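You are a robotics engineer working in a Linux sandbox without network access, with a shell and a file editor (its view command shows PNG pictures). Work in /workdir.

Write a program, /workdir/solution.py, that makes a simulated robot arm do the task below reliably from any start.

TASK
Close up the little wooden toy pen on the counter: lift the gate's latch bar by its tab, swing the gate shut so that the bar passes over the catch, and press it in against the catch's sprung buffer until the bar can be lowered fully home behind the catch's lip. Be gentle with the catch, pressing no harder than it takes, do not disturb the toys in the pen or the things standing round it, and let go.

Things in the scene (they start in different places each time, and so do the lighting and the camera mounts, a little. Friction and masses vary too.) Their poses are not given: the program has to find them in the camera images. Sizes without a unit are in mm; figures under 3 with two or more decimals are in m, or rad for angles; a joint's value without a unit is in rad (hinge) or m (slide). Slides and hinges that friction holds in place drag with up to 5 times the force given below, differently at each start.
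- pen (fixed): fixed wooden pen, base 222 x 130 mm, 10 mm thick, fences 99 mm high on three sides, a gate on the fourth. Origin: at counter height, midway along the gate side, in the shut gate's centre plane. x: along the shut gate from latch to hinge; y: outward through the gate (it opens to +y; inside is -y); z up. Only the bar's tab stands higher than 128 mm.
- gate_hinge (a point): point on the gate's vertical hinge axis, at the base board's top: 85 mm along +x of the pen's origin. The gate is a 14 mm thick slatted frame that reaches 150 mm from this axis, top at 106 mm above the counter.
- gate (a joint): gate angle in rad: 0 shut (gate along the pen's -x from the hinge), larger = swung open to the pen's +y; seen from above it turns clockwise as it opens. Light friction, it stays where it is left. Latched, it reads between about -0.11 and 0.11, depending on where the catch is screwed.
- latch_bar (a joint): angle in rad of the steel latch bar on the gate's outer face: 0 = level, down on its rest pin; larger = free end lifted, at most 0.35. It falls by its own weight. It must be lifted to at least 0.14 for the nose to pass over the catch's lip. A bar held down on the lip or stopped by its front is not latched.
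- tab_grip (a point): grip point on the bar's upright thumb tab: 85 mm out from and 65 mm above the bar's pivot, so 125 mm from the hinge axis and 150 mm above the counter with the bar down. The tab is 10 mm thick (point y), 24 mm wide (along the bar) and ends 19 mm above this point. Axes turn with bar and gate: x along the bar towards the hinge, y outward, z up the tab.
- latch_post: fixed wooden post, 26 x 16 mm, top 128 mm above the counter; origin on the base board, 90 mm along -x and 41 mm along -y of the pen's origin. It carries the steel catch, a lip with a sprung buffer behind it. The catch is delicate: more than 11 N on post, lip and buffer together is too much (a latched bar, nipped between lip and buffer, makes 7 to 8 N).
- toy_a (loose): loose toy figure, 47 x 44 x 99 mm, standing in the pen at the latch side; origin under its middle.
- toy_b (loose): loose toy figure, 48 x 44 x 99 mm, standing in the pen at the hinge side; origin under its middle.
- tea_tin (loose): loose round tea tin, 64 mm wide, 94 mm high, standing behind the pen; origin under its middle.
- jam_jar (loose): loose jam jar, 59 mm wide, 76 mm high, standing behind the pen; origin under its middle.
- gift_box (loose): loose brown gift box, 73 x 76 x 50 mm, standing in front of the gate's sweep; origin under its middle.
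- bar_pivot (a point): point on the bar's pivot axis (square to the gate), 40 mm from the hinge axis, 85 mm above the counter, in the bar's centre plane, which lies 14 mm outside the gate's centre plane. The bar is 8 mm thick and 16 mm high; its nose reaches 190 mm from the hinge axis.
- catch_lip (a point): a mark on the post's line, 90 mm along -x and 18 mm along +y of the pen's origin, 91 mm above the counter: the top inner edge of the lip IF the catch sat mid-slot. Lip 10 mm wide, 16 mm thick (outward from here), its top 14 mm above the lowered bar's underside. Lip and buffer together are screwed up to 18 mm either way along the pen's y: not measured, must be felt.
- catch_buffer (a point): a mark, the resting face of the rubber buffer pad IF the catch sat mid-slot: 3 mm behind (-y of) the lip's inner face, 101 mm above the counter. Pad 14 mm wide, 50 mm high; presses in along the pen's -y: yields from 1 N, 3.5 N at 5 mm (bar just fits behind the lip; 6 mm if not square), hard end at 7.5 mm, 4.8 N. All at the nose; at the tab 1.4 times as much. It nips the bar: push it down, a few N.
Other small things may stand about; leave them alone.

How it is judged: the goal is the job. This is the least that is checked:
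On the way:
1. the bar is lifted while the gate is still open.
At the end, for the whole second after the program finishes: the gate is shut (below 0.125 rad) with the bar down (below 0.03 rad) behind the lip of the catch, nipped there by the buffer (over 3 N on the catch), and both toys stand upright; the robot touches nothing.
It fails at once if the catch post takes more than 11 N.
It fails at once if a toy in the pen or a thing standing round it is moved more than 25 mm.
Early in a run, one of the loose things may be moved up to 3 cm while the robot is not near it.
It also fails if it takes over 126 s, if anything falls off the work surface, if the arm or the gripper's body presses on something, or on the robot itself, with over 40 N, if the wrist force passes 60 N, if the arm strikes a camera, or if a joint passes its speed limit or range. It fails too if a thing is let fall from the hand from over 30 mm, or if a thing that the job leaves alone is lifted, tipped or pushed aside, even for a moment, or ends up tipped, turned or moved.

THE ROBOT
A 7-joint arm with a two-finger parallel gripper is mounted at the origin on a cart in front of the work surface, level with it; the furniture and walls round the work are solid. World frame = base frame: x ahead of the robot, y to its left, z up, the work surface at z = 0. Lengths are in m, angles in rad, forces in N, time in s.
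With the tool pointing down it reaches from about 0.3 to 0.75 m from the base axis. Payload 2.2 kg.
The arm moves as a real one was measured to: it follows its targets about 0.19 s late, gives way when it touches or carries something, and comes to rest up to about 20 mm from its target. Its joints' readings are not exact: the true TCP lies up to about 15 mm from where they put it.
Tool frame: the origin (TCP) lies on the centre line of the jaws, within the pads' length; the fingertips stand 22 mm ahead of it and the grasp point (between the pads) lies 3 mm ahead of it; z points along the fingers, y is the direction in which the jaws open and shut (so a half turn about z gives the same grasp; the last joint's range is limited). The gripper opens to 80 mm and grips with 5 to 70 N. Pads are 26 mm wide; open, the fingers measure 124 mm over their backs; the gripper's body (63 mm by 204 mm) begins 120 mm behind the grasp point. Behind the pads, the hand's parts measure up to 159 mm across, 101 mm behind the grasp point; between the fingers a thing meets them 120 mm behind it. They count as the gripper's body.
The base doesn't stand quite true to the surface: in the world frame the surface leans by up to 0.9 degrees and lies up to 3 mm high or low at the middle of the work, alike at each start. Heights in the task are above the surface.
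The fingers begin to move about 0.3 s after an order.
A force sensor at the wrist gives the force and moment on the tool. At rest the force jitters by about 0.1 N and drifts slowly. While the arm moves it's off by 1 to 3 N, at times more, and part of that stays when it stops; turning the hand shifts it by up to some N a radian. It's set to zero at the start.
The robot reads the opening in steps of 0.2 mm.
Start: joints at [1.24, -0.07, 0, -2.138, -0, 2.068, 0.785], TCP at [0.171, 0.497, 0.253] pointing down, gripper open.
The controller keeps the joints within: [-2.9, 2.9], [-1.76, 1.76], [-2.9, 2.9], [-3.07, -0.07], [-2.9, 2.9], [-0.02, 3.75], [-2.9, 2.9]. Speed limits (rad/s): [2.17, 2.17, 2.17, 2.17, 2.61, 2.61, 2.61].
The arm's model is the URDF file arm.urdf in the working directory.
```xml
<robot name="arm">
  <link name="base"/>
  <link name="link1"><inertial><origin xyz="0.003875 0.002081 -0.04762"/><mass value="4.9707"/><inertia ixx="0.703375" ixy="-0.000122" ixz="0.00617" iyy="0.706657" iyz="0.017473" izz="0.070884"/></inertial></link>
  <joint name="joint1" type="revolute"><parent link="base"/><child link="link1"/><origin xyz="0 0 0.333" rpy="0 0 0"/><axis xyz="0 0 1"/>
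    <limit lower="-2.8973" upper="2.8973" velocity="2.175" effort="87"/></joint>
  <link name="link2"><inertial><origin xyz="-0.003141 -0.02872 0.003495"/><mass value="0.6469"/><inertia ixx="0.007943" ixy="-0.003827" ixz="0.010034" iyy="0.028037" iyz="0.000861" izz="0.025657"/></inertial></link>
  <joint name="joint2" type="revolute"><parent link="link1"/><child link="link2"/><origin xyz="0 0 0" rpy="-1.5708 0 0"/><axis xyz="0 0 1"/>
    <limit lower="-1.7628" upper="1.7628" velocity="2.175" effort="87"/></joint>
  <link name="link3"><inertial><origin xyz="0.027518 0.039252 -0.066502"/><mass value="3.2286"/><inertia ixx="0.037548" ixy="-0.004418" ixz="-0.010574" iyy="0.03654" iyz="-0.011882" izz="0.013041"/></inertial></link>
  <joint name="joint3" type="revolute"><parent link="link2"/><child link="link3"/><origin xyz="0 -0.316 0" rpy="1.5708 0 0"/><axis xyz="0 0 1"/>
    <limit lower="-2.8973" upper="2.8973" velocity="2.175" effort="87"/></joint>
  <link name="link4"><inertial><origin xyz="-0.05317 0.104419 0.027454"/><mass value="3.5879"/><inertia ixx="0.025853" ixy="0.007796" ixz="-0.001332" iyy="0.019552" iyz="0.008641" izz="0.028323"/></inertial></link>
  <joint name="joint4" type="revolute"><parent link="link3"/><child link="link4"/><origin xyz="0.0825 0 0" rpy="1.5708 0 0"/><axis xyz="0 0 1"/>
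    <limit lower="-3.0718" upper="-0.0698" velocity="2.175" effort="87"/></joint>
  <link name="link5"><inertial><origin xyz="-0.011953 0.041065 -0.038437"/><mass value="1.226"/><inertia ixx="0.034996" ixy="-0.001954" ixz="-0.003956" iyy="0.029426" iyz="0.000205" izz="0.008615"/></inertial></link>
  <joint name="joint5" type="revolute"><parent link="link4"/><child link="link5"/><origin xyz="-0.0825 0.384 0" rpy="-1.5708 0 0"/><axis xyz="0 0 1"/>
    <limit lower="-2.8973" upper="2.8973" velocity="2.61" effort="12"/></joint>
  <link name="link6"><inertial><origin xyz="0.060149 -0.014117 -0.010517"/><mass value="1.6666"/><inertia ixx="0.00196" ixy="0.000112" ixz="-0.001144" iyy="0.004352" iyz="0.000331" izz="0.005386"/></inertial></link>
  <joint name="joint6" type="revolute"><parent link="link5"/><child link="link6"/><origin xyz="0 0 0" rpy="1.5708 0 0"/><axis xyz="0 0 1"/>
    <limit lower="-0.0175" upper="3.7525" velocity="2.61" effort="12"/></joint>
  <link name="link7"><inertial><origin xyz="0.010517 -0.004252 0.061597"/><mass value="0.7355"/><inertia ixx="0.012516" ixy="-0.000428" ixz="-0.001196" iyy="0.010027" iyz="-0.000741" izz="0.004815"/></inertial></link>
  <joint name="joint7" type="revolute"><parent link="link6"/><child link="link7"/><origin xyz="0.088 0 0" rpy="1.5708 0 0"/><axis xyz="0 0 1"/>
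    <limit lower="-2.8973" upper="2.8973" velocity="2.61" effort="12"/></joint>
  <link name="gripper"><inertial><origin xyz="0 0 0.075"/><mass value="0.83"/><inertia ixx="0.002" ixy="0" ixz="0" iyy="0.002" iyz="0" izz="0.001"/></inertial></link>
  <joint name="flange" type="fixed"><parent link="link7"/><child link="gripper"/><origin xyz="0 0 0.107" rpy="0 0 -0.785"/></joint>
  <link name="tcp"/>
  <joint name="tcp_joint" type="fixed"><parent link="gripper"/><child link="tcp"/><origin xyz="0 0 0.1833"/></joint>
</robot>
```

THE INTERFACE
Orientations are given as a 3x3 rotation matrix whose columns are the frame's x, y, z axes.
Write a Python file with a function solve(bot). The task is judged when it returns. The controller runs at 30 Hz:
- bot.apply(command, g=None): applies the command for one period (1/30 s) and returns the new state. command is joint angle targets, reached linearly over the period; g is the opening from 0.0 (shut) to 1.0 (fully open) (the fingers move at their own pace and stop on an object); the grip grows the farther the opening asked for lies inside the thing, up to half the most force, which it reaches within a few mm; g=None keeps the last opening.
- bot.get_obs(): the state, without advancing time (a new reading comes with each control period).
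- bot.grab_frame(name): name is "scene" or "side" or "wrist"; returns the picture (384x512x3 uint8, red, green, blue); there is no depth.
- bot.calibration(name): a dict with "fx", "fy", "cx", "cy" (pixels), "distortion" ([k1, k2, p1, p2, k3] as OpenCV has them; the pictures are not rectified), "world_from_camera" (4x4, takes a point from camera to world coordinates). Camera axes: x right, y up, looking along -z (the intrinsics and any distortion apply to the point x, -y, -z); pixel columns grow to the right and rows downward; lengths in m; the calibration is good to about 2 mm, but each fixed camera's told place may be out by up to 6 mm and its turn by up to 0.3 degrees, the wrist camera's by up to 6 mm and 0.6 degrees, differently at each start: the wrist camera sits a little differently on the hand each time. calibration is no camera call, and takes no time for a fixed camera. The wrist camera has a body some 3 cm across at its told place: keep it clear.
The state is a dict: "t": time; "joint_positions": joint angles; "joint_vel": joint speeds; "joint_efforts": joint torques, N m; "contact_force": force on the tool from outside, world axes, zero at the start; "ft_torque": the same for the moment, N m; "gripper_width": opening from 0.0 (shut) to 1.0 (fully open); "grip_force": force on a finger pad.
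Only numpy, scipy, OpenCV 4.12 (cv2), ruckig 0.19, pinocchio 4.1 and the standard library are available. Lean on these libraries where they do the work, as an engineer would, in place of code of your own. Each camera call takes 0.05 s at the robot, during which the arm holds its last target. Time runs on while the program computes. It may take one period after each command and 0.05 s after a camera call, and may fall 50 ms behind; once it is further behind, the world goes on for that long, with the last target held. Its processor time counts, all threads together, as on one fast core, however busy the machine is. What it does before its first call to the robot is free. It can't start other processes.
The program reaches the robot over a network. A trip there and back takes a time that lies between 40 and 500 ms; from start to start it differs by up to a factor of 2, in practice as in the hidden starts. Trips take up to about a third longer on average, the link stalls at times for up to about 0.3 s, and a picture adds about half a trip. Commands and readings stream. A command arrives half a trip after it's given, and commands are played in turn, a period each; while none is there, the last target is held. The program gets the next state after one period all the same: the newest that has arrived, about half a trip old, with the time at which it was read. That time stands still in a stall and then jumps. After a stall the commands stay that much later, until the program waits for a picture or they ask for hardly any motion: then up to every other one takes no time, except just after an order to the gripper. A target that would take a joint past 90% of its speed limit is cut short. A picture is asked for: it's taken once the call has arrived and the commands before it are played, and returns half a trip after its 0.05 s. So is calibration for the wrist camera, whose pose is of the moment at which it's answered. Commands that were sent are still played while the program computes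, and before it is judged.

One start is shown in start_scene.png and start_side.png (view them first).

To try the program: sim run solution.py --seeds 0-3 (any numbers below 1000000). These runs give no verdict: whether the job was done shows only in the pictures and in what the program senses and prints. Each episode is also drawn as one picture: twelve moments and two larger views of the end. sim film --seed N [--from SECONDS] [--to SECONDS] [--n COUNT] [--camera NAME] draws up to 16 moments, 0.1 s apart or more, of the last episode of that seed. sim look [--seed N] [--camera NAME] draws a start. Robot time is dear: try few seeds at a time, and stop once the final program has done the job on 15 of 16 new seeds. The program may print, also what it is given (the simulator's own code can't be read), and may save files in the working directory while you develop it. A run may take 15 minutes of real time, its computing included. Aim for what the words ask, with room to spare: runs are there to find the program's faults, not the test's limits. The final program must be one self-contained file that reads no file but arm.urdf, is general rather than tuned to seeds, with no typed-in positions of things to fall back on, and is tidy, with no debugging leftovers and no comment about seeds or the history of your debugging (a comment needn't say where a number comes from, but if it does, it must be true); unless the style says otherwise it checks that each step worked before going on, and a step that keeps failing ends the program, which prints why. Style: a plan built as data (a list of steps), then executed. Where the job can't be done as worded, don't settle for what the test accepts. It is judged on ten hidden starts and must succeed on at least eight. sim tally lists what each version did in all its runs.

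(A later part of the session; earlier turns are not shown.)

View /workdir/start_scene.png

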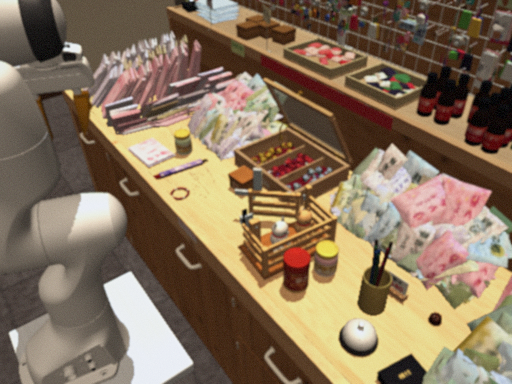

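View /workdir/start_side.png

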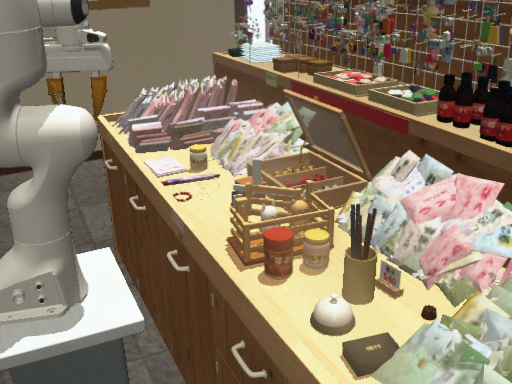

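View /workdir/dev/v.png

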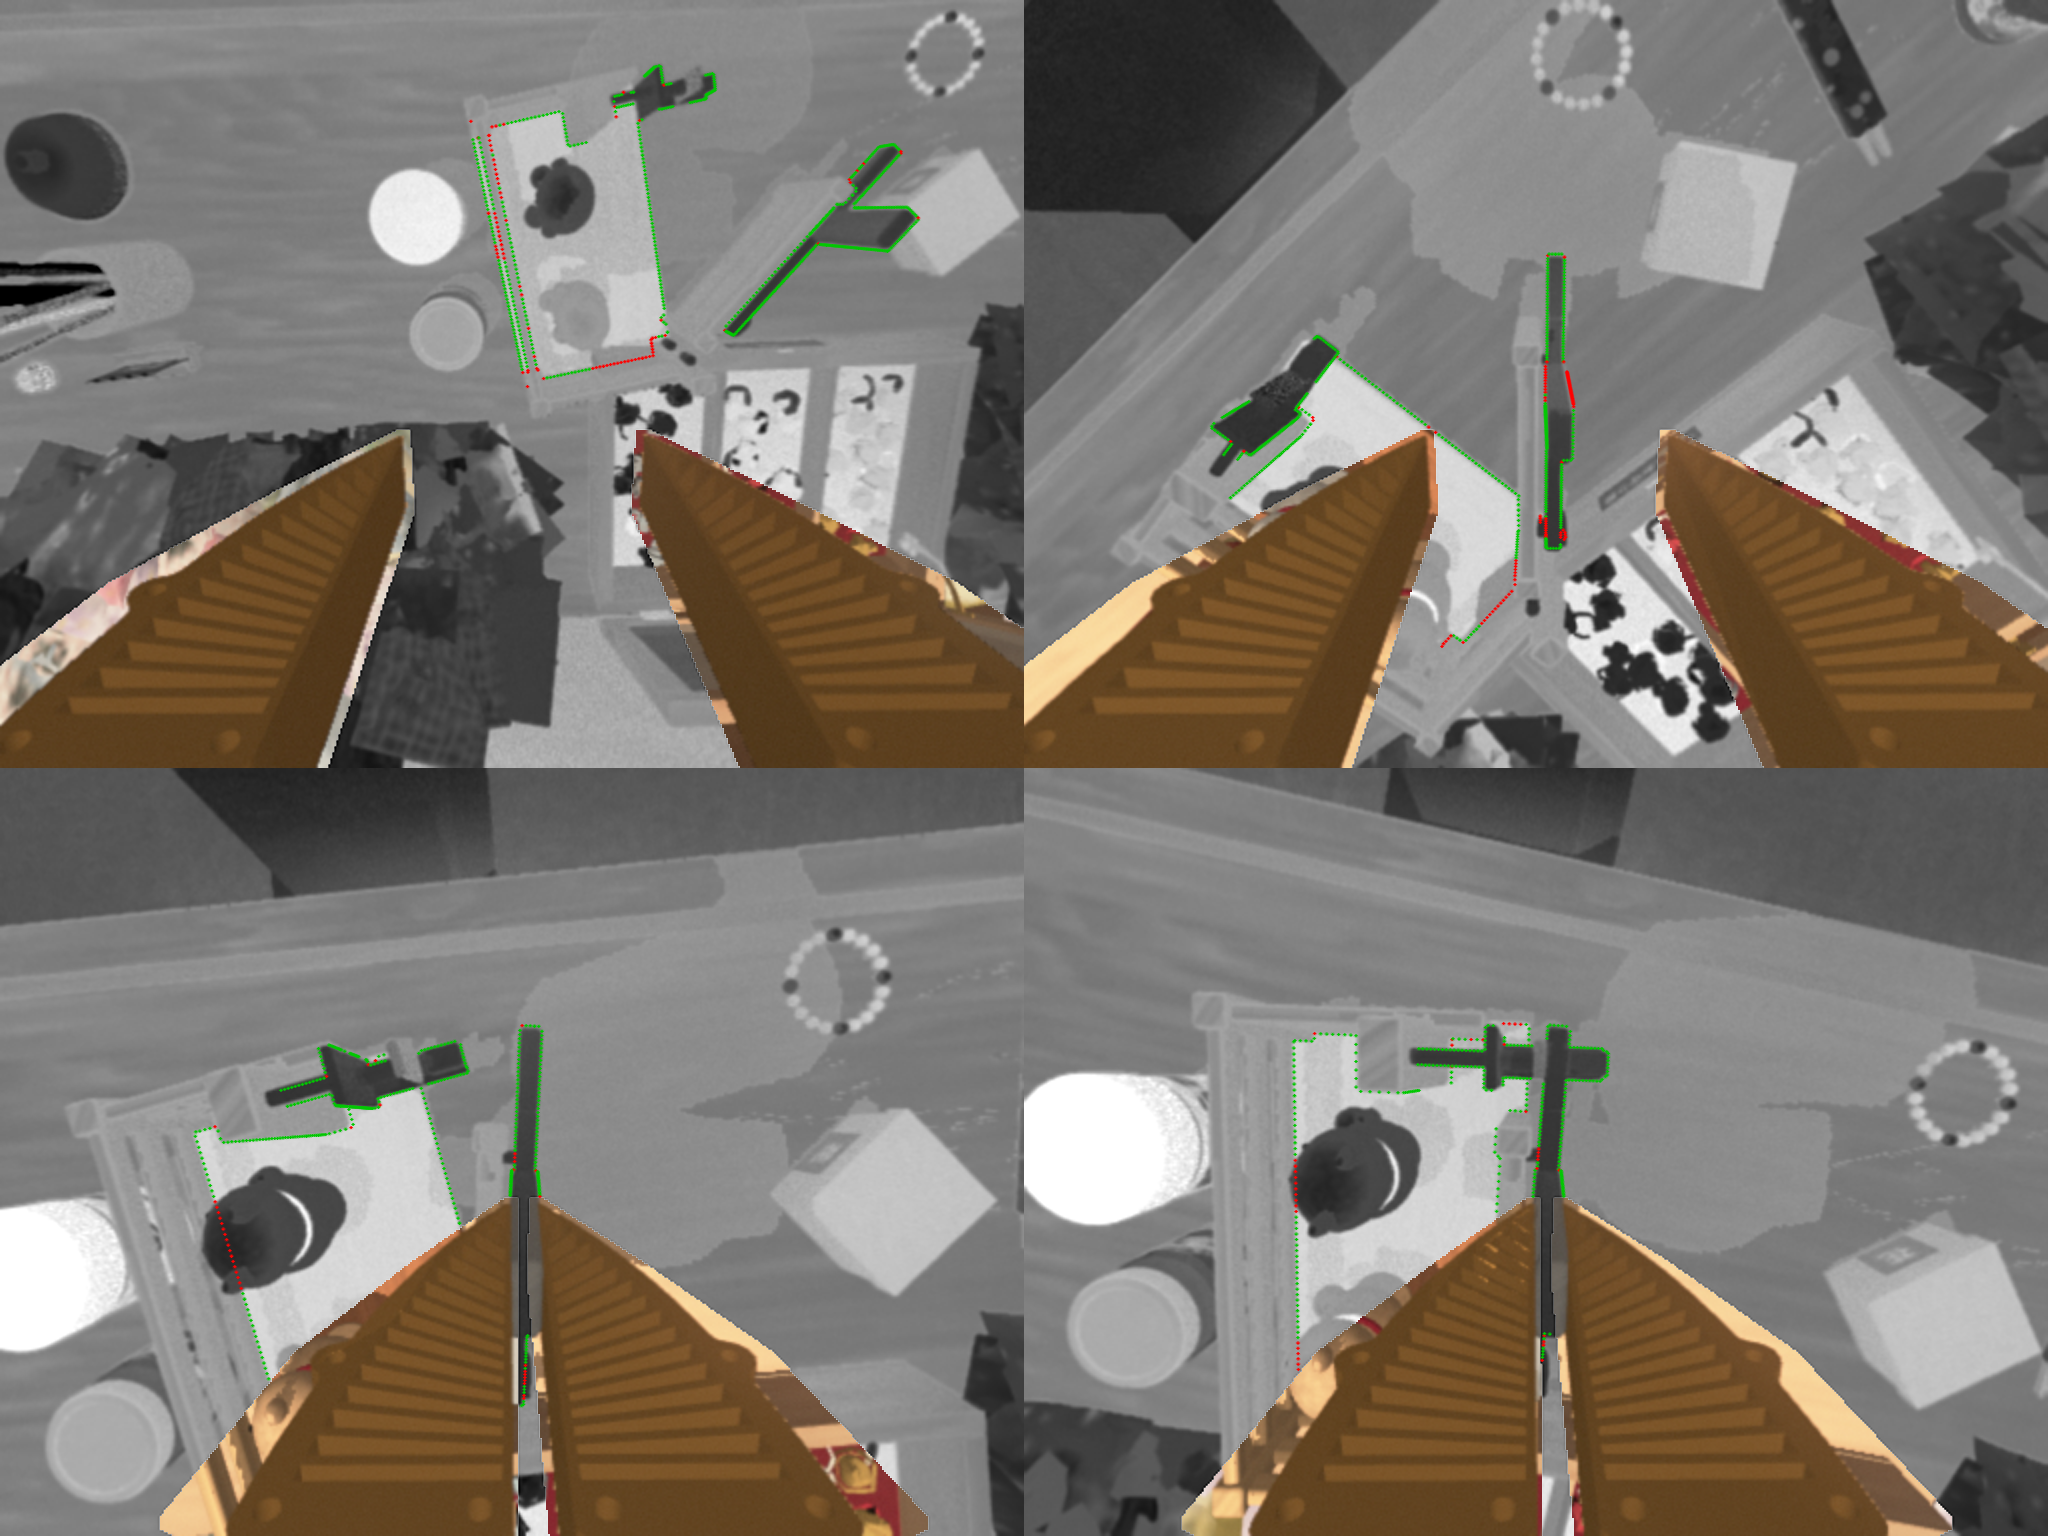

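```bash
cd /workdir; sim run dev/rec.py --seeds 0,2,3 || sim run dev/rec.py --seeds 2-3
```

```text
seed 0: ran (76.72 s, 0.89 s of it while the program computed)
  peaks (forces smoothed over 0.04 s; joint_speed as a share of its limit): {'wrist_N': 9.6, 'joint_speed': 0.39}
  printed:
      0.4 s  measure the wrist camera's place    
              fit [539.1  58.6   3.2] [ 0.011 -0.003 -0.019] gate 0.8685 bar -0.000 catch -11.10 gap -232.88->-233.68 [0.73, 0.87, 0.55]
      6.3 s  find the pen                        gate 0.869 rad, bar -0.000 rad
              fit [542.8  66.5   8.7] [ 0.005 -0.002 -0.028] gate 0.8539 bar -0.000 catch -15.31 gap -236.09->-231.23 [0.78, 0.88, 0.99]
     11.7 s  aim at the tab                      gate 0.854 rad, bar -0.000 rad
              fit [542.5  68.4   8.9] [ 0.003 -0.002 -0.025] gate 0.8529 bar -0.000 catch -15.72 gap -231.23->-231.20 [0.85, 0.85, 1.0]
              fit [542.6  68.2   9. ] [ 0.003 -0.003 -0.028] gate 0.8584 bar -0.000 catch -15.94 gap -231.20->-233.89 [0.79, 0.93, 1.0]
     21.8 s  take the tab                        gate 0.858 rad, bar -0.000 rad, pressing 0.0 N in and 0.0 N down
     25.3 s  lift the bar                        gate 0.886 rad, bar 0.214 rad, pressing -0.5 N in and -0.8 N down
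     30.5 s  swing the gate up to the catch      gate 0.312 rad, bar 0.213 rad, pressing 0.7 N in and 0.1 N down
              fit [541.9  66.1   7.9] [-0.001 -0.011 -0.032] gate 0.3260 bar 0.213 catch -16.39 gap -74.81->-78.23 [0.74, 0.85, 0.94]
              fit [542.   66.    7.6] [-0.002 -0.013 -0.033] gate 0.3263 bar 0.213 catch -16.50 gap -78.35->-78.42 [0.73, 0.89, 0.94]
     31.1 s  find the catch                      gate 0.326 rad, bar 0.213 rad, pressing 0.0 N in and 0.0 N down
              fit [541.2  66.3   7.2] [-0.002 -0.014 -0.031] gate -0.0744 bar 0.201 catch -16.39 gap -4.53->-3.77 [0.93, 0.92, 0.84]
     40.9 s  feel for the buffer                 gate -0.074 rad, bar 0.201 rad, -3.8 mm behind the lip, pressing 2.3 N in and 0.3 N down
              fit [540.9  66.5   7.1] [-0.004 -0.014 -0.03 ] gate -0.0791 bar 0.161 catch -16.28 gap -3.23->-2.86 [0.94, 0.93, 0.91]
     44.0 s  lower the bar to just over the lip  gate -0.079 rad, bar 0.161 rad, -2.9 mm behind the lip, pressing 2.8 N in and 1.4 N down
              fit [540.9  66.3   7. ] [-0.004 -0.014 -0.03 ] gate -0.0989 bar 0.161 catch -16.34 gap 0.69->0.44 [0.96, 0.93, 0.91]
     52.6 s  press the bar past the lip          gate -0.099 rad, bar 0.161 rad, 0.4 mm behind the lip, pressing 4.7 N in and 1.8 N down
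     61.4 s  lower the bar behind the lip        gate -0.096 rad, bar 0.060 rad, -0.1 mm behind the lip, pressing 4.8 N in and 3.0 N down
     68.0 s  lower the bar home                  gate -0.083 rad, bar -0.007 rad, -2.3 mm behind the lip, pressing 4.4 N in and 6.9 N down
     70.5 s  ease off                            gate -0.080 rad, bar -0.005 rad, -2.8 mm behind the lip, pressing 2.1 N in and 1.4 N down
     74.4 s  let go                              gate -0.080 rad, bar -0.005 rad, -2.8 mm behind the lip
              fit [540.7  66.4   7.9] [-0.005 -0.006 -0.032] gate -0.0963 bar -0.010 catch -16.43 gap -2.84->-0.10 [0.96, 0.87, 0.7]
     75.1 s  confirm the latch                   gate -0.096 rad, bar -0.010 rad, -0.1 mm behind the lip
    The gate is shut and latched.
    saved /workdir/dev/r_4683.pkl peak loads [5.44574235 7.07084892] bias [ 2.8 -3.5 -0.3]
seed 2: ran (77.0 s, 0.89 s of it while the program computed)
  peaks (forces smoothed over 0.04 s; joint_speed as a share of its limit): {'wrist_N': 11.45, 'joint_speed': 0.48}
  printed:
      0.4 s  measure the wrist camera's place    
              fit [526.5   6.6   4.6] [ 0.005 -0.005 -0.161] gate 0.6358 bar -0.000 catch -0.62 gap -135.03->-137.83 [0.76, 0.82, 0.25]
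      6.5 s  find the pen                        gate 0.636 rad, bar -0.000 rad
              fit [529.9  10.9   3.8] [ 0.01  -0.002 -0.154] gate 0.6300 bar 0.000 catch 14.85 gap -122.22->-120.66 [0.93, 0.88, 0.95]
     11.9 s  aim at the tab                      gate 0.630 rad, bar 0.000 rad
              fit [528.9  12.3   5.1] [ 0.01  -0.005 -0.153] gate 0.6285 bar 0.000 catch 14.91 gap -120.66->-120.17 [0.82, 0.86, 0.96]
              fit [528.8  12.    5.2] [ 0.01  -0.006 -0.157] gate 0.6198 bar 0.000 catch 14.94 gap -120.17->-117.61 [0.79, 0.79, 0.94]
     19.8 s  take the tab                        gate 0.620 rad, bar 0.000 rad, pressing 0.0 N in and 0.0 N down
     23.2 s  lift the bar                        gate 0.639 rad, bar 0.202 rad, pressing -0.8 N in and -0.4 N down
     27.2 s  swing the gate up to the catch      gate 0.335 rad, bar 0.217 rad, pressing 0.8 N in and -0.3 N down
              fit [528.4  10.1   5.4] [ 0.007 -0.016 -0.158] gate 0.3513 bar 0.216 catch 14.98 gap -48.69->-52.16 [0.83, 0.93, 0.84]
              fit [528.5  10.    5.4] [ 0.007 -0.017 -0.157] gate 0.3518 bar 0.216 catch 14.99 gap -52.14->-52.27 [0.82, 0.93, 0.85]
     27.9 s  find the catch                      gate 0.352 rad, bar 0.216 rad, pressing 0.0 N in and 0.0 N down
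              fit [528.1  10.    5.5] [ 0.006 -0.017 -0.158] gate 0.1084 bar 0.206 catch 15.15 gap -4.47->-4.54 [0.8, 0.91, 0.94]
     38.3 s  feel for the buffer                 gate 0.108 rad, bar 0.206 rad, -4.5 mm behind the lip, pressing 2.5 N in and 1.1 N down
              fit [528.1  10.3   5.3] [ 0.005 -0.017 -0.158] gate 0.0942 bar 0.162 catch 15.23 gap -2.26->-1.86 [0.8, 0.93, 0.94]
     41.9 s  lower the bar to just over the lip  gate 0.094 rad, bar 0.162 rad, -1.9 mm behind the lip, pressing 3.5 N in and 2.3 N down
              fit [528.   10.2   5.3] [ 0.005 -0.016 -0.157] gate 0.0810 bar 0.159 catch 15.22 gap 0.70->0.55 [0.83, 0.93, 0.94]
     49.9 s  press the bar past the lip          gate 0.081 rad, bar 0.159 rad, 0.5 mm behind the lip, pressing 4.8 N in and 2.5 N down
     62.4 s  lower the bar behind the lip        gate 0.083 rad, bar 0.060 rad, 0.2 mm behind the lip, pressing 5.1 N in and 3.7 N down
     68.1 s  lower the bar home                  gate 0.094 rad, bar 0.001 rad, -1.9 mm behind the lip, pressing 4.4 N in and 8.5 N down
     70.7 s  ease off                            gate 0.097 rad, bar 0.002 rad, -2.4 mm behind the lip, pressing 2.5 N in and 1.3 N down
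     74.7 s  let go                              gate 0.097 rad, bar 0.002 rad, -2.4 mm behind the lip
              fit [528.2  11.8   6.8] [ 0.007 -0.005 -0.156] gate 0.0829 bar -0.002 catch 15.01 gap -2.40->-0.02 [0.91, 0.88, 0.61]
     75.3 s  confirm the latch                   gate 0.083 rad, bar -0.002 rad, -0.0 mm behind the lip
    The gate is shut and latched.
    saved /workdir/dev/r_3760.pkl peak loads [5.7749044  8.70406688] bias [0.6 0.8 0.2]
seed 3: ran (74.65 s, 0.92 s of it while the program computed)
  peaks (forces smoothed over 0.04 s; joint_speed as a share of its limit): {'wrist_N': 8.1, 'joint_speed': 0.48}
  printed:
      0.4 s  measure the wrist camera's place    
              fit [520.4  -6.8  -0.8] [-0.008 -0.005  0.039] gate 0.8674 bar -0.000 catch 2.27 gap -232.88->-219.79 [0.9, 0.85, 0.71]
      6.3 s  find the pen                        gate 0.867 rad, bar -0.000 rad
              fit [ 5.238e+02 -1.000e-01  7.100e+00] [-0.006 -0.007  0.047] gate 0.8598 bar -0.000 catch 1.81 gap -219.06->-216.76 [0.7, 0.9, 0.93]
     10.1 s  aim at the tab                      gate 0.860 rad, bar -0.000 rad
              fit [523.2   1.5   7.4] [-0.006 -0.008  0.049] gate 0.8598 bar -0.000 catch 1.58 gap -216.76->-217.00 [0.69, 0.87, 0.98]
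              fit [523.3   1.6   7.7] [-0.005 -0.009  0.048] gate 0.8620 bar -0.000 catch 1.57 gap -217.00->-218.03 [0.78, 0.89, 0.97]
     19.9 s  take the tab                        gate 0.862 rad, bar -0.000 rad, pressing 0.0 N in and 0.0 N down
     23.1 s  lift the bar                        gate 0.838 rad, bar 0.200 rad, pressing 0.7 N in and -0.8 N down
     27.5 s  swing the gate up to the catch      gate 0.329 rad, bar 0.211 rad, pressing 0.7 N in and -0.8 N down
              fit [ 5.227e+02 -3.000e-01  8.600e+00] [-0.01  -0.014  0.044] gate 0.3430 bar 0.211 catch 1.64 gap -60.88->-63.74 [0.81, 0.78, 0.87]
              fit [ 5.228e+02 -4.000e-01  8.600e+00] [-0.011 -0.015  0.043] gate 0.3431 bar 0.211 catch 1.61 gap -63.89->-63.81 [0.8, 0.81, 0.88]
     28.1 s  find the catch                      gate 0.343 rad, bar 0.211 rad, pressing 0.0 N in and 0.0 N down
              fit [ 5.22e+02 -2.00e-01  8.30e+00] [-0.01  -0.015  0.045] gate 0.0289 bar 0.205 catch 1.73 gap -3.50->-3.48 [0.74, 0.75, 0.93]
     38.7 s  feel for the buffer                 gate 0.029 rad, bar 0.205 rad, -3.5 mm behind the lip, pressing 2.1 N in and 0.0 N down
              fit [5.217e+02 1.000e-01 8.300e+00] [-0.009 -0.015  0.045] gate 0.0249 bar 0.161 catch 1.82 gap -3.09->-2.67 [0.71, 0.75, 0.97]
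     42.1 s  lower the bar to just over the lip  gate 0.025 rad, bar 0.161 rad, -2.7 mm behind the lip, pressing 2.5 N in and 1.5 N down
              fit [521.7  -0.    8.3] [-0.008 -0.015  0.045] gate 0.0081 bar 0.162 catch 1.85 gap 0.70->0.38 [0.69, 0.76, 0.98]
              fit [521.7  -0.    8.4] [-0.008 -0.014  0.045] gate 0.0066 bar 0.162 catch 1.89 gap 0.71->0.71 [0.7, 0.8, 0.97]
     51.1 s  press the bar past the lip          gate 0.007 rad, bar 0.162 rad, 0.7 mm behind the lip, pressing 4.3 N in and 1.6 N down
     58.2 s  lower the bar behind the lip        gate 0.009 rad, bar 0.059 rad, 0.3 mm behind the lip, pressing 4.6 N in and 3.1 N down
     64.9 s  lower the bar home                  gate 0.017 rad, bar -0.015 rad, -1.2 mm behind the lip, pressing 3.6 N in and 8.0 N down
     68.5 s  ease off                            gate 0.022 rad, bar -0.013 rad, -2.0 mm behind the lip, pressing 2.6 N in and 1.4 N down
     72.4 s  let go                              gate 0.022 rad, bar -0.013 rad, -2.0 mm behind the lip
              fit [ 5.214e+02 -2.000e-01  8.700e+00] [-0.007 -0.004  0.042] gate 0.0113 bar -0.012 catch 1.97 gap -2.04->-0.06 [0.89, 0.88, 0.73]
     73.0 s  confirm the latch                   gate 0.011 rad, bar -0.012 rad, -0.1 mm behind the lip
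    The gate is shut and latched.
    saved /workdir/dev/r_3917.pkl peak loads [4.69929772 8.12739562] bias [ 0.7 -0.4 -0.3]
seed 0 drawn, picture: /workdir/pics/film_6_0.png
seed 2 drawn, picture: /workdir/pics/film_6_2.png
seed 3 drawn, picture: /workdir/pics/film_6_3.png
3 run
```

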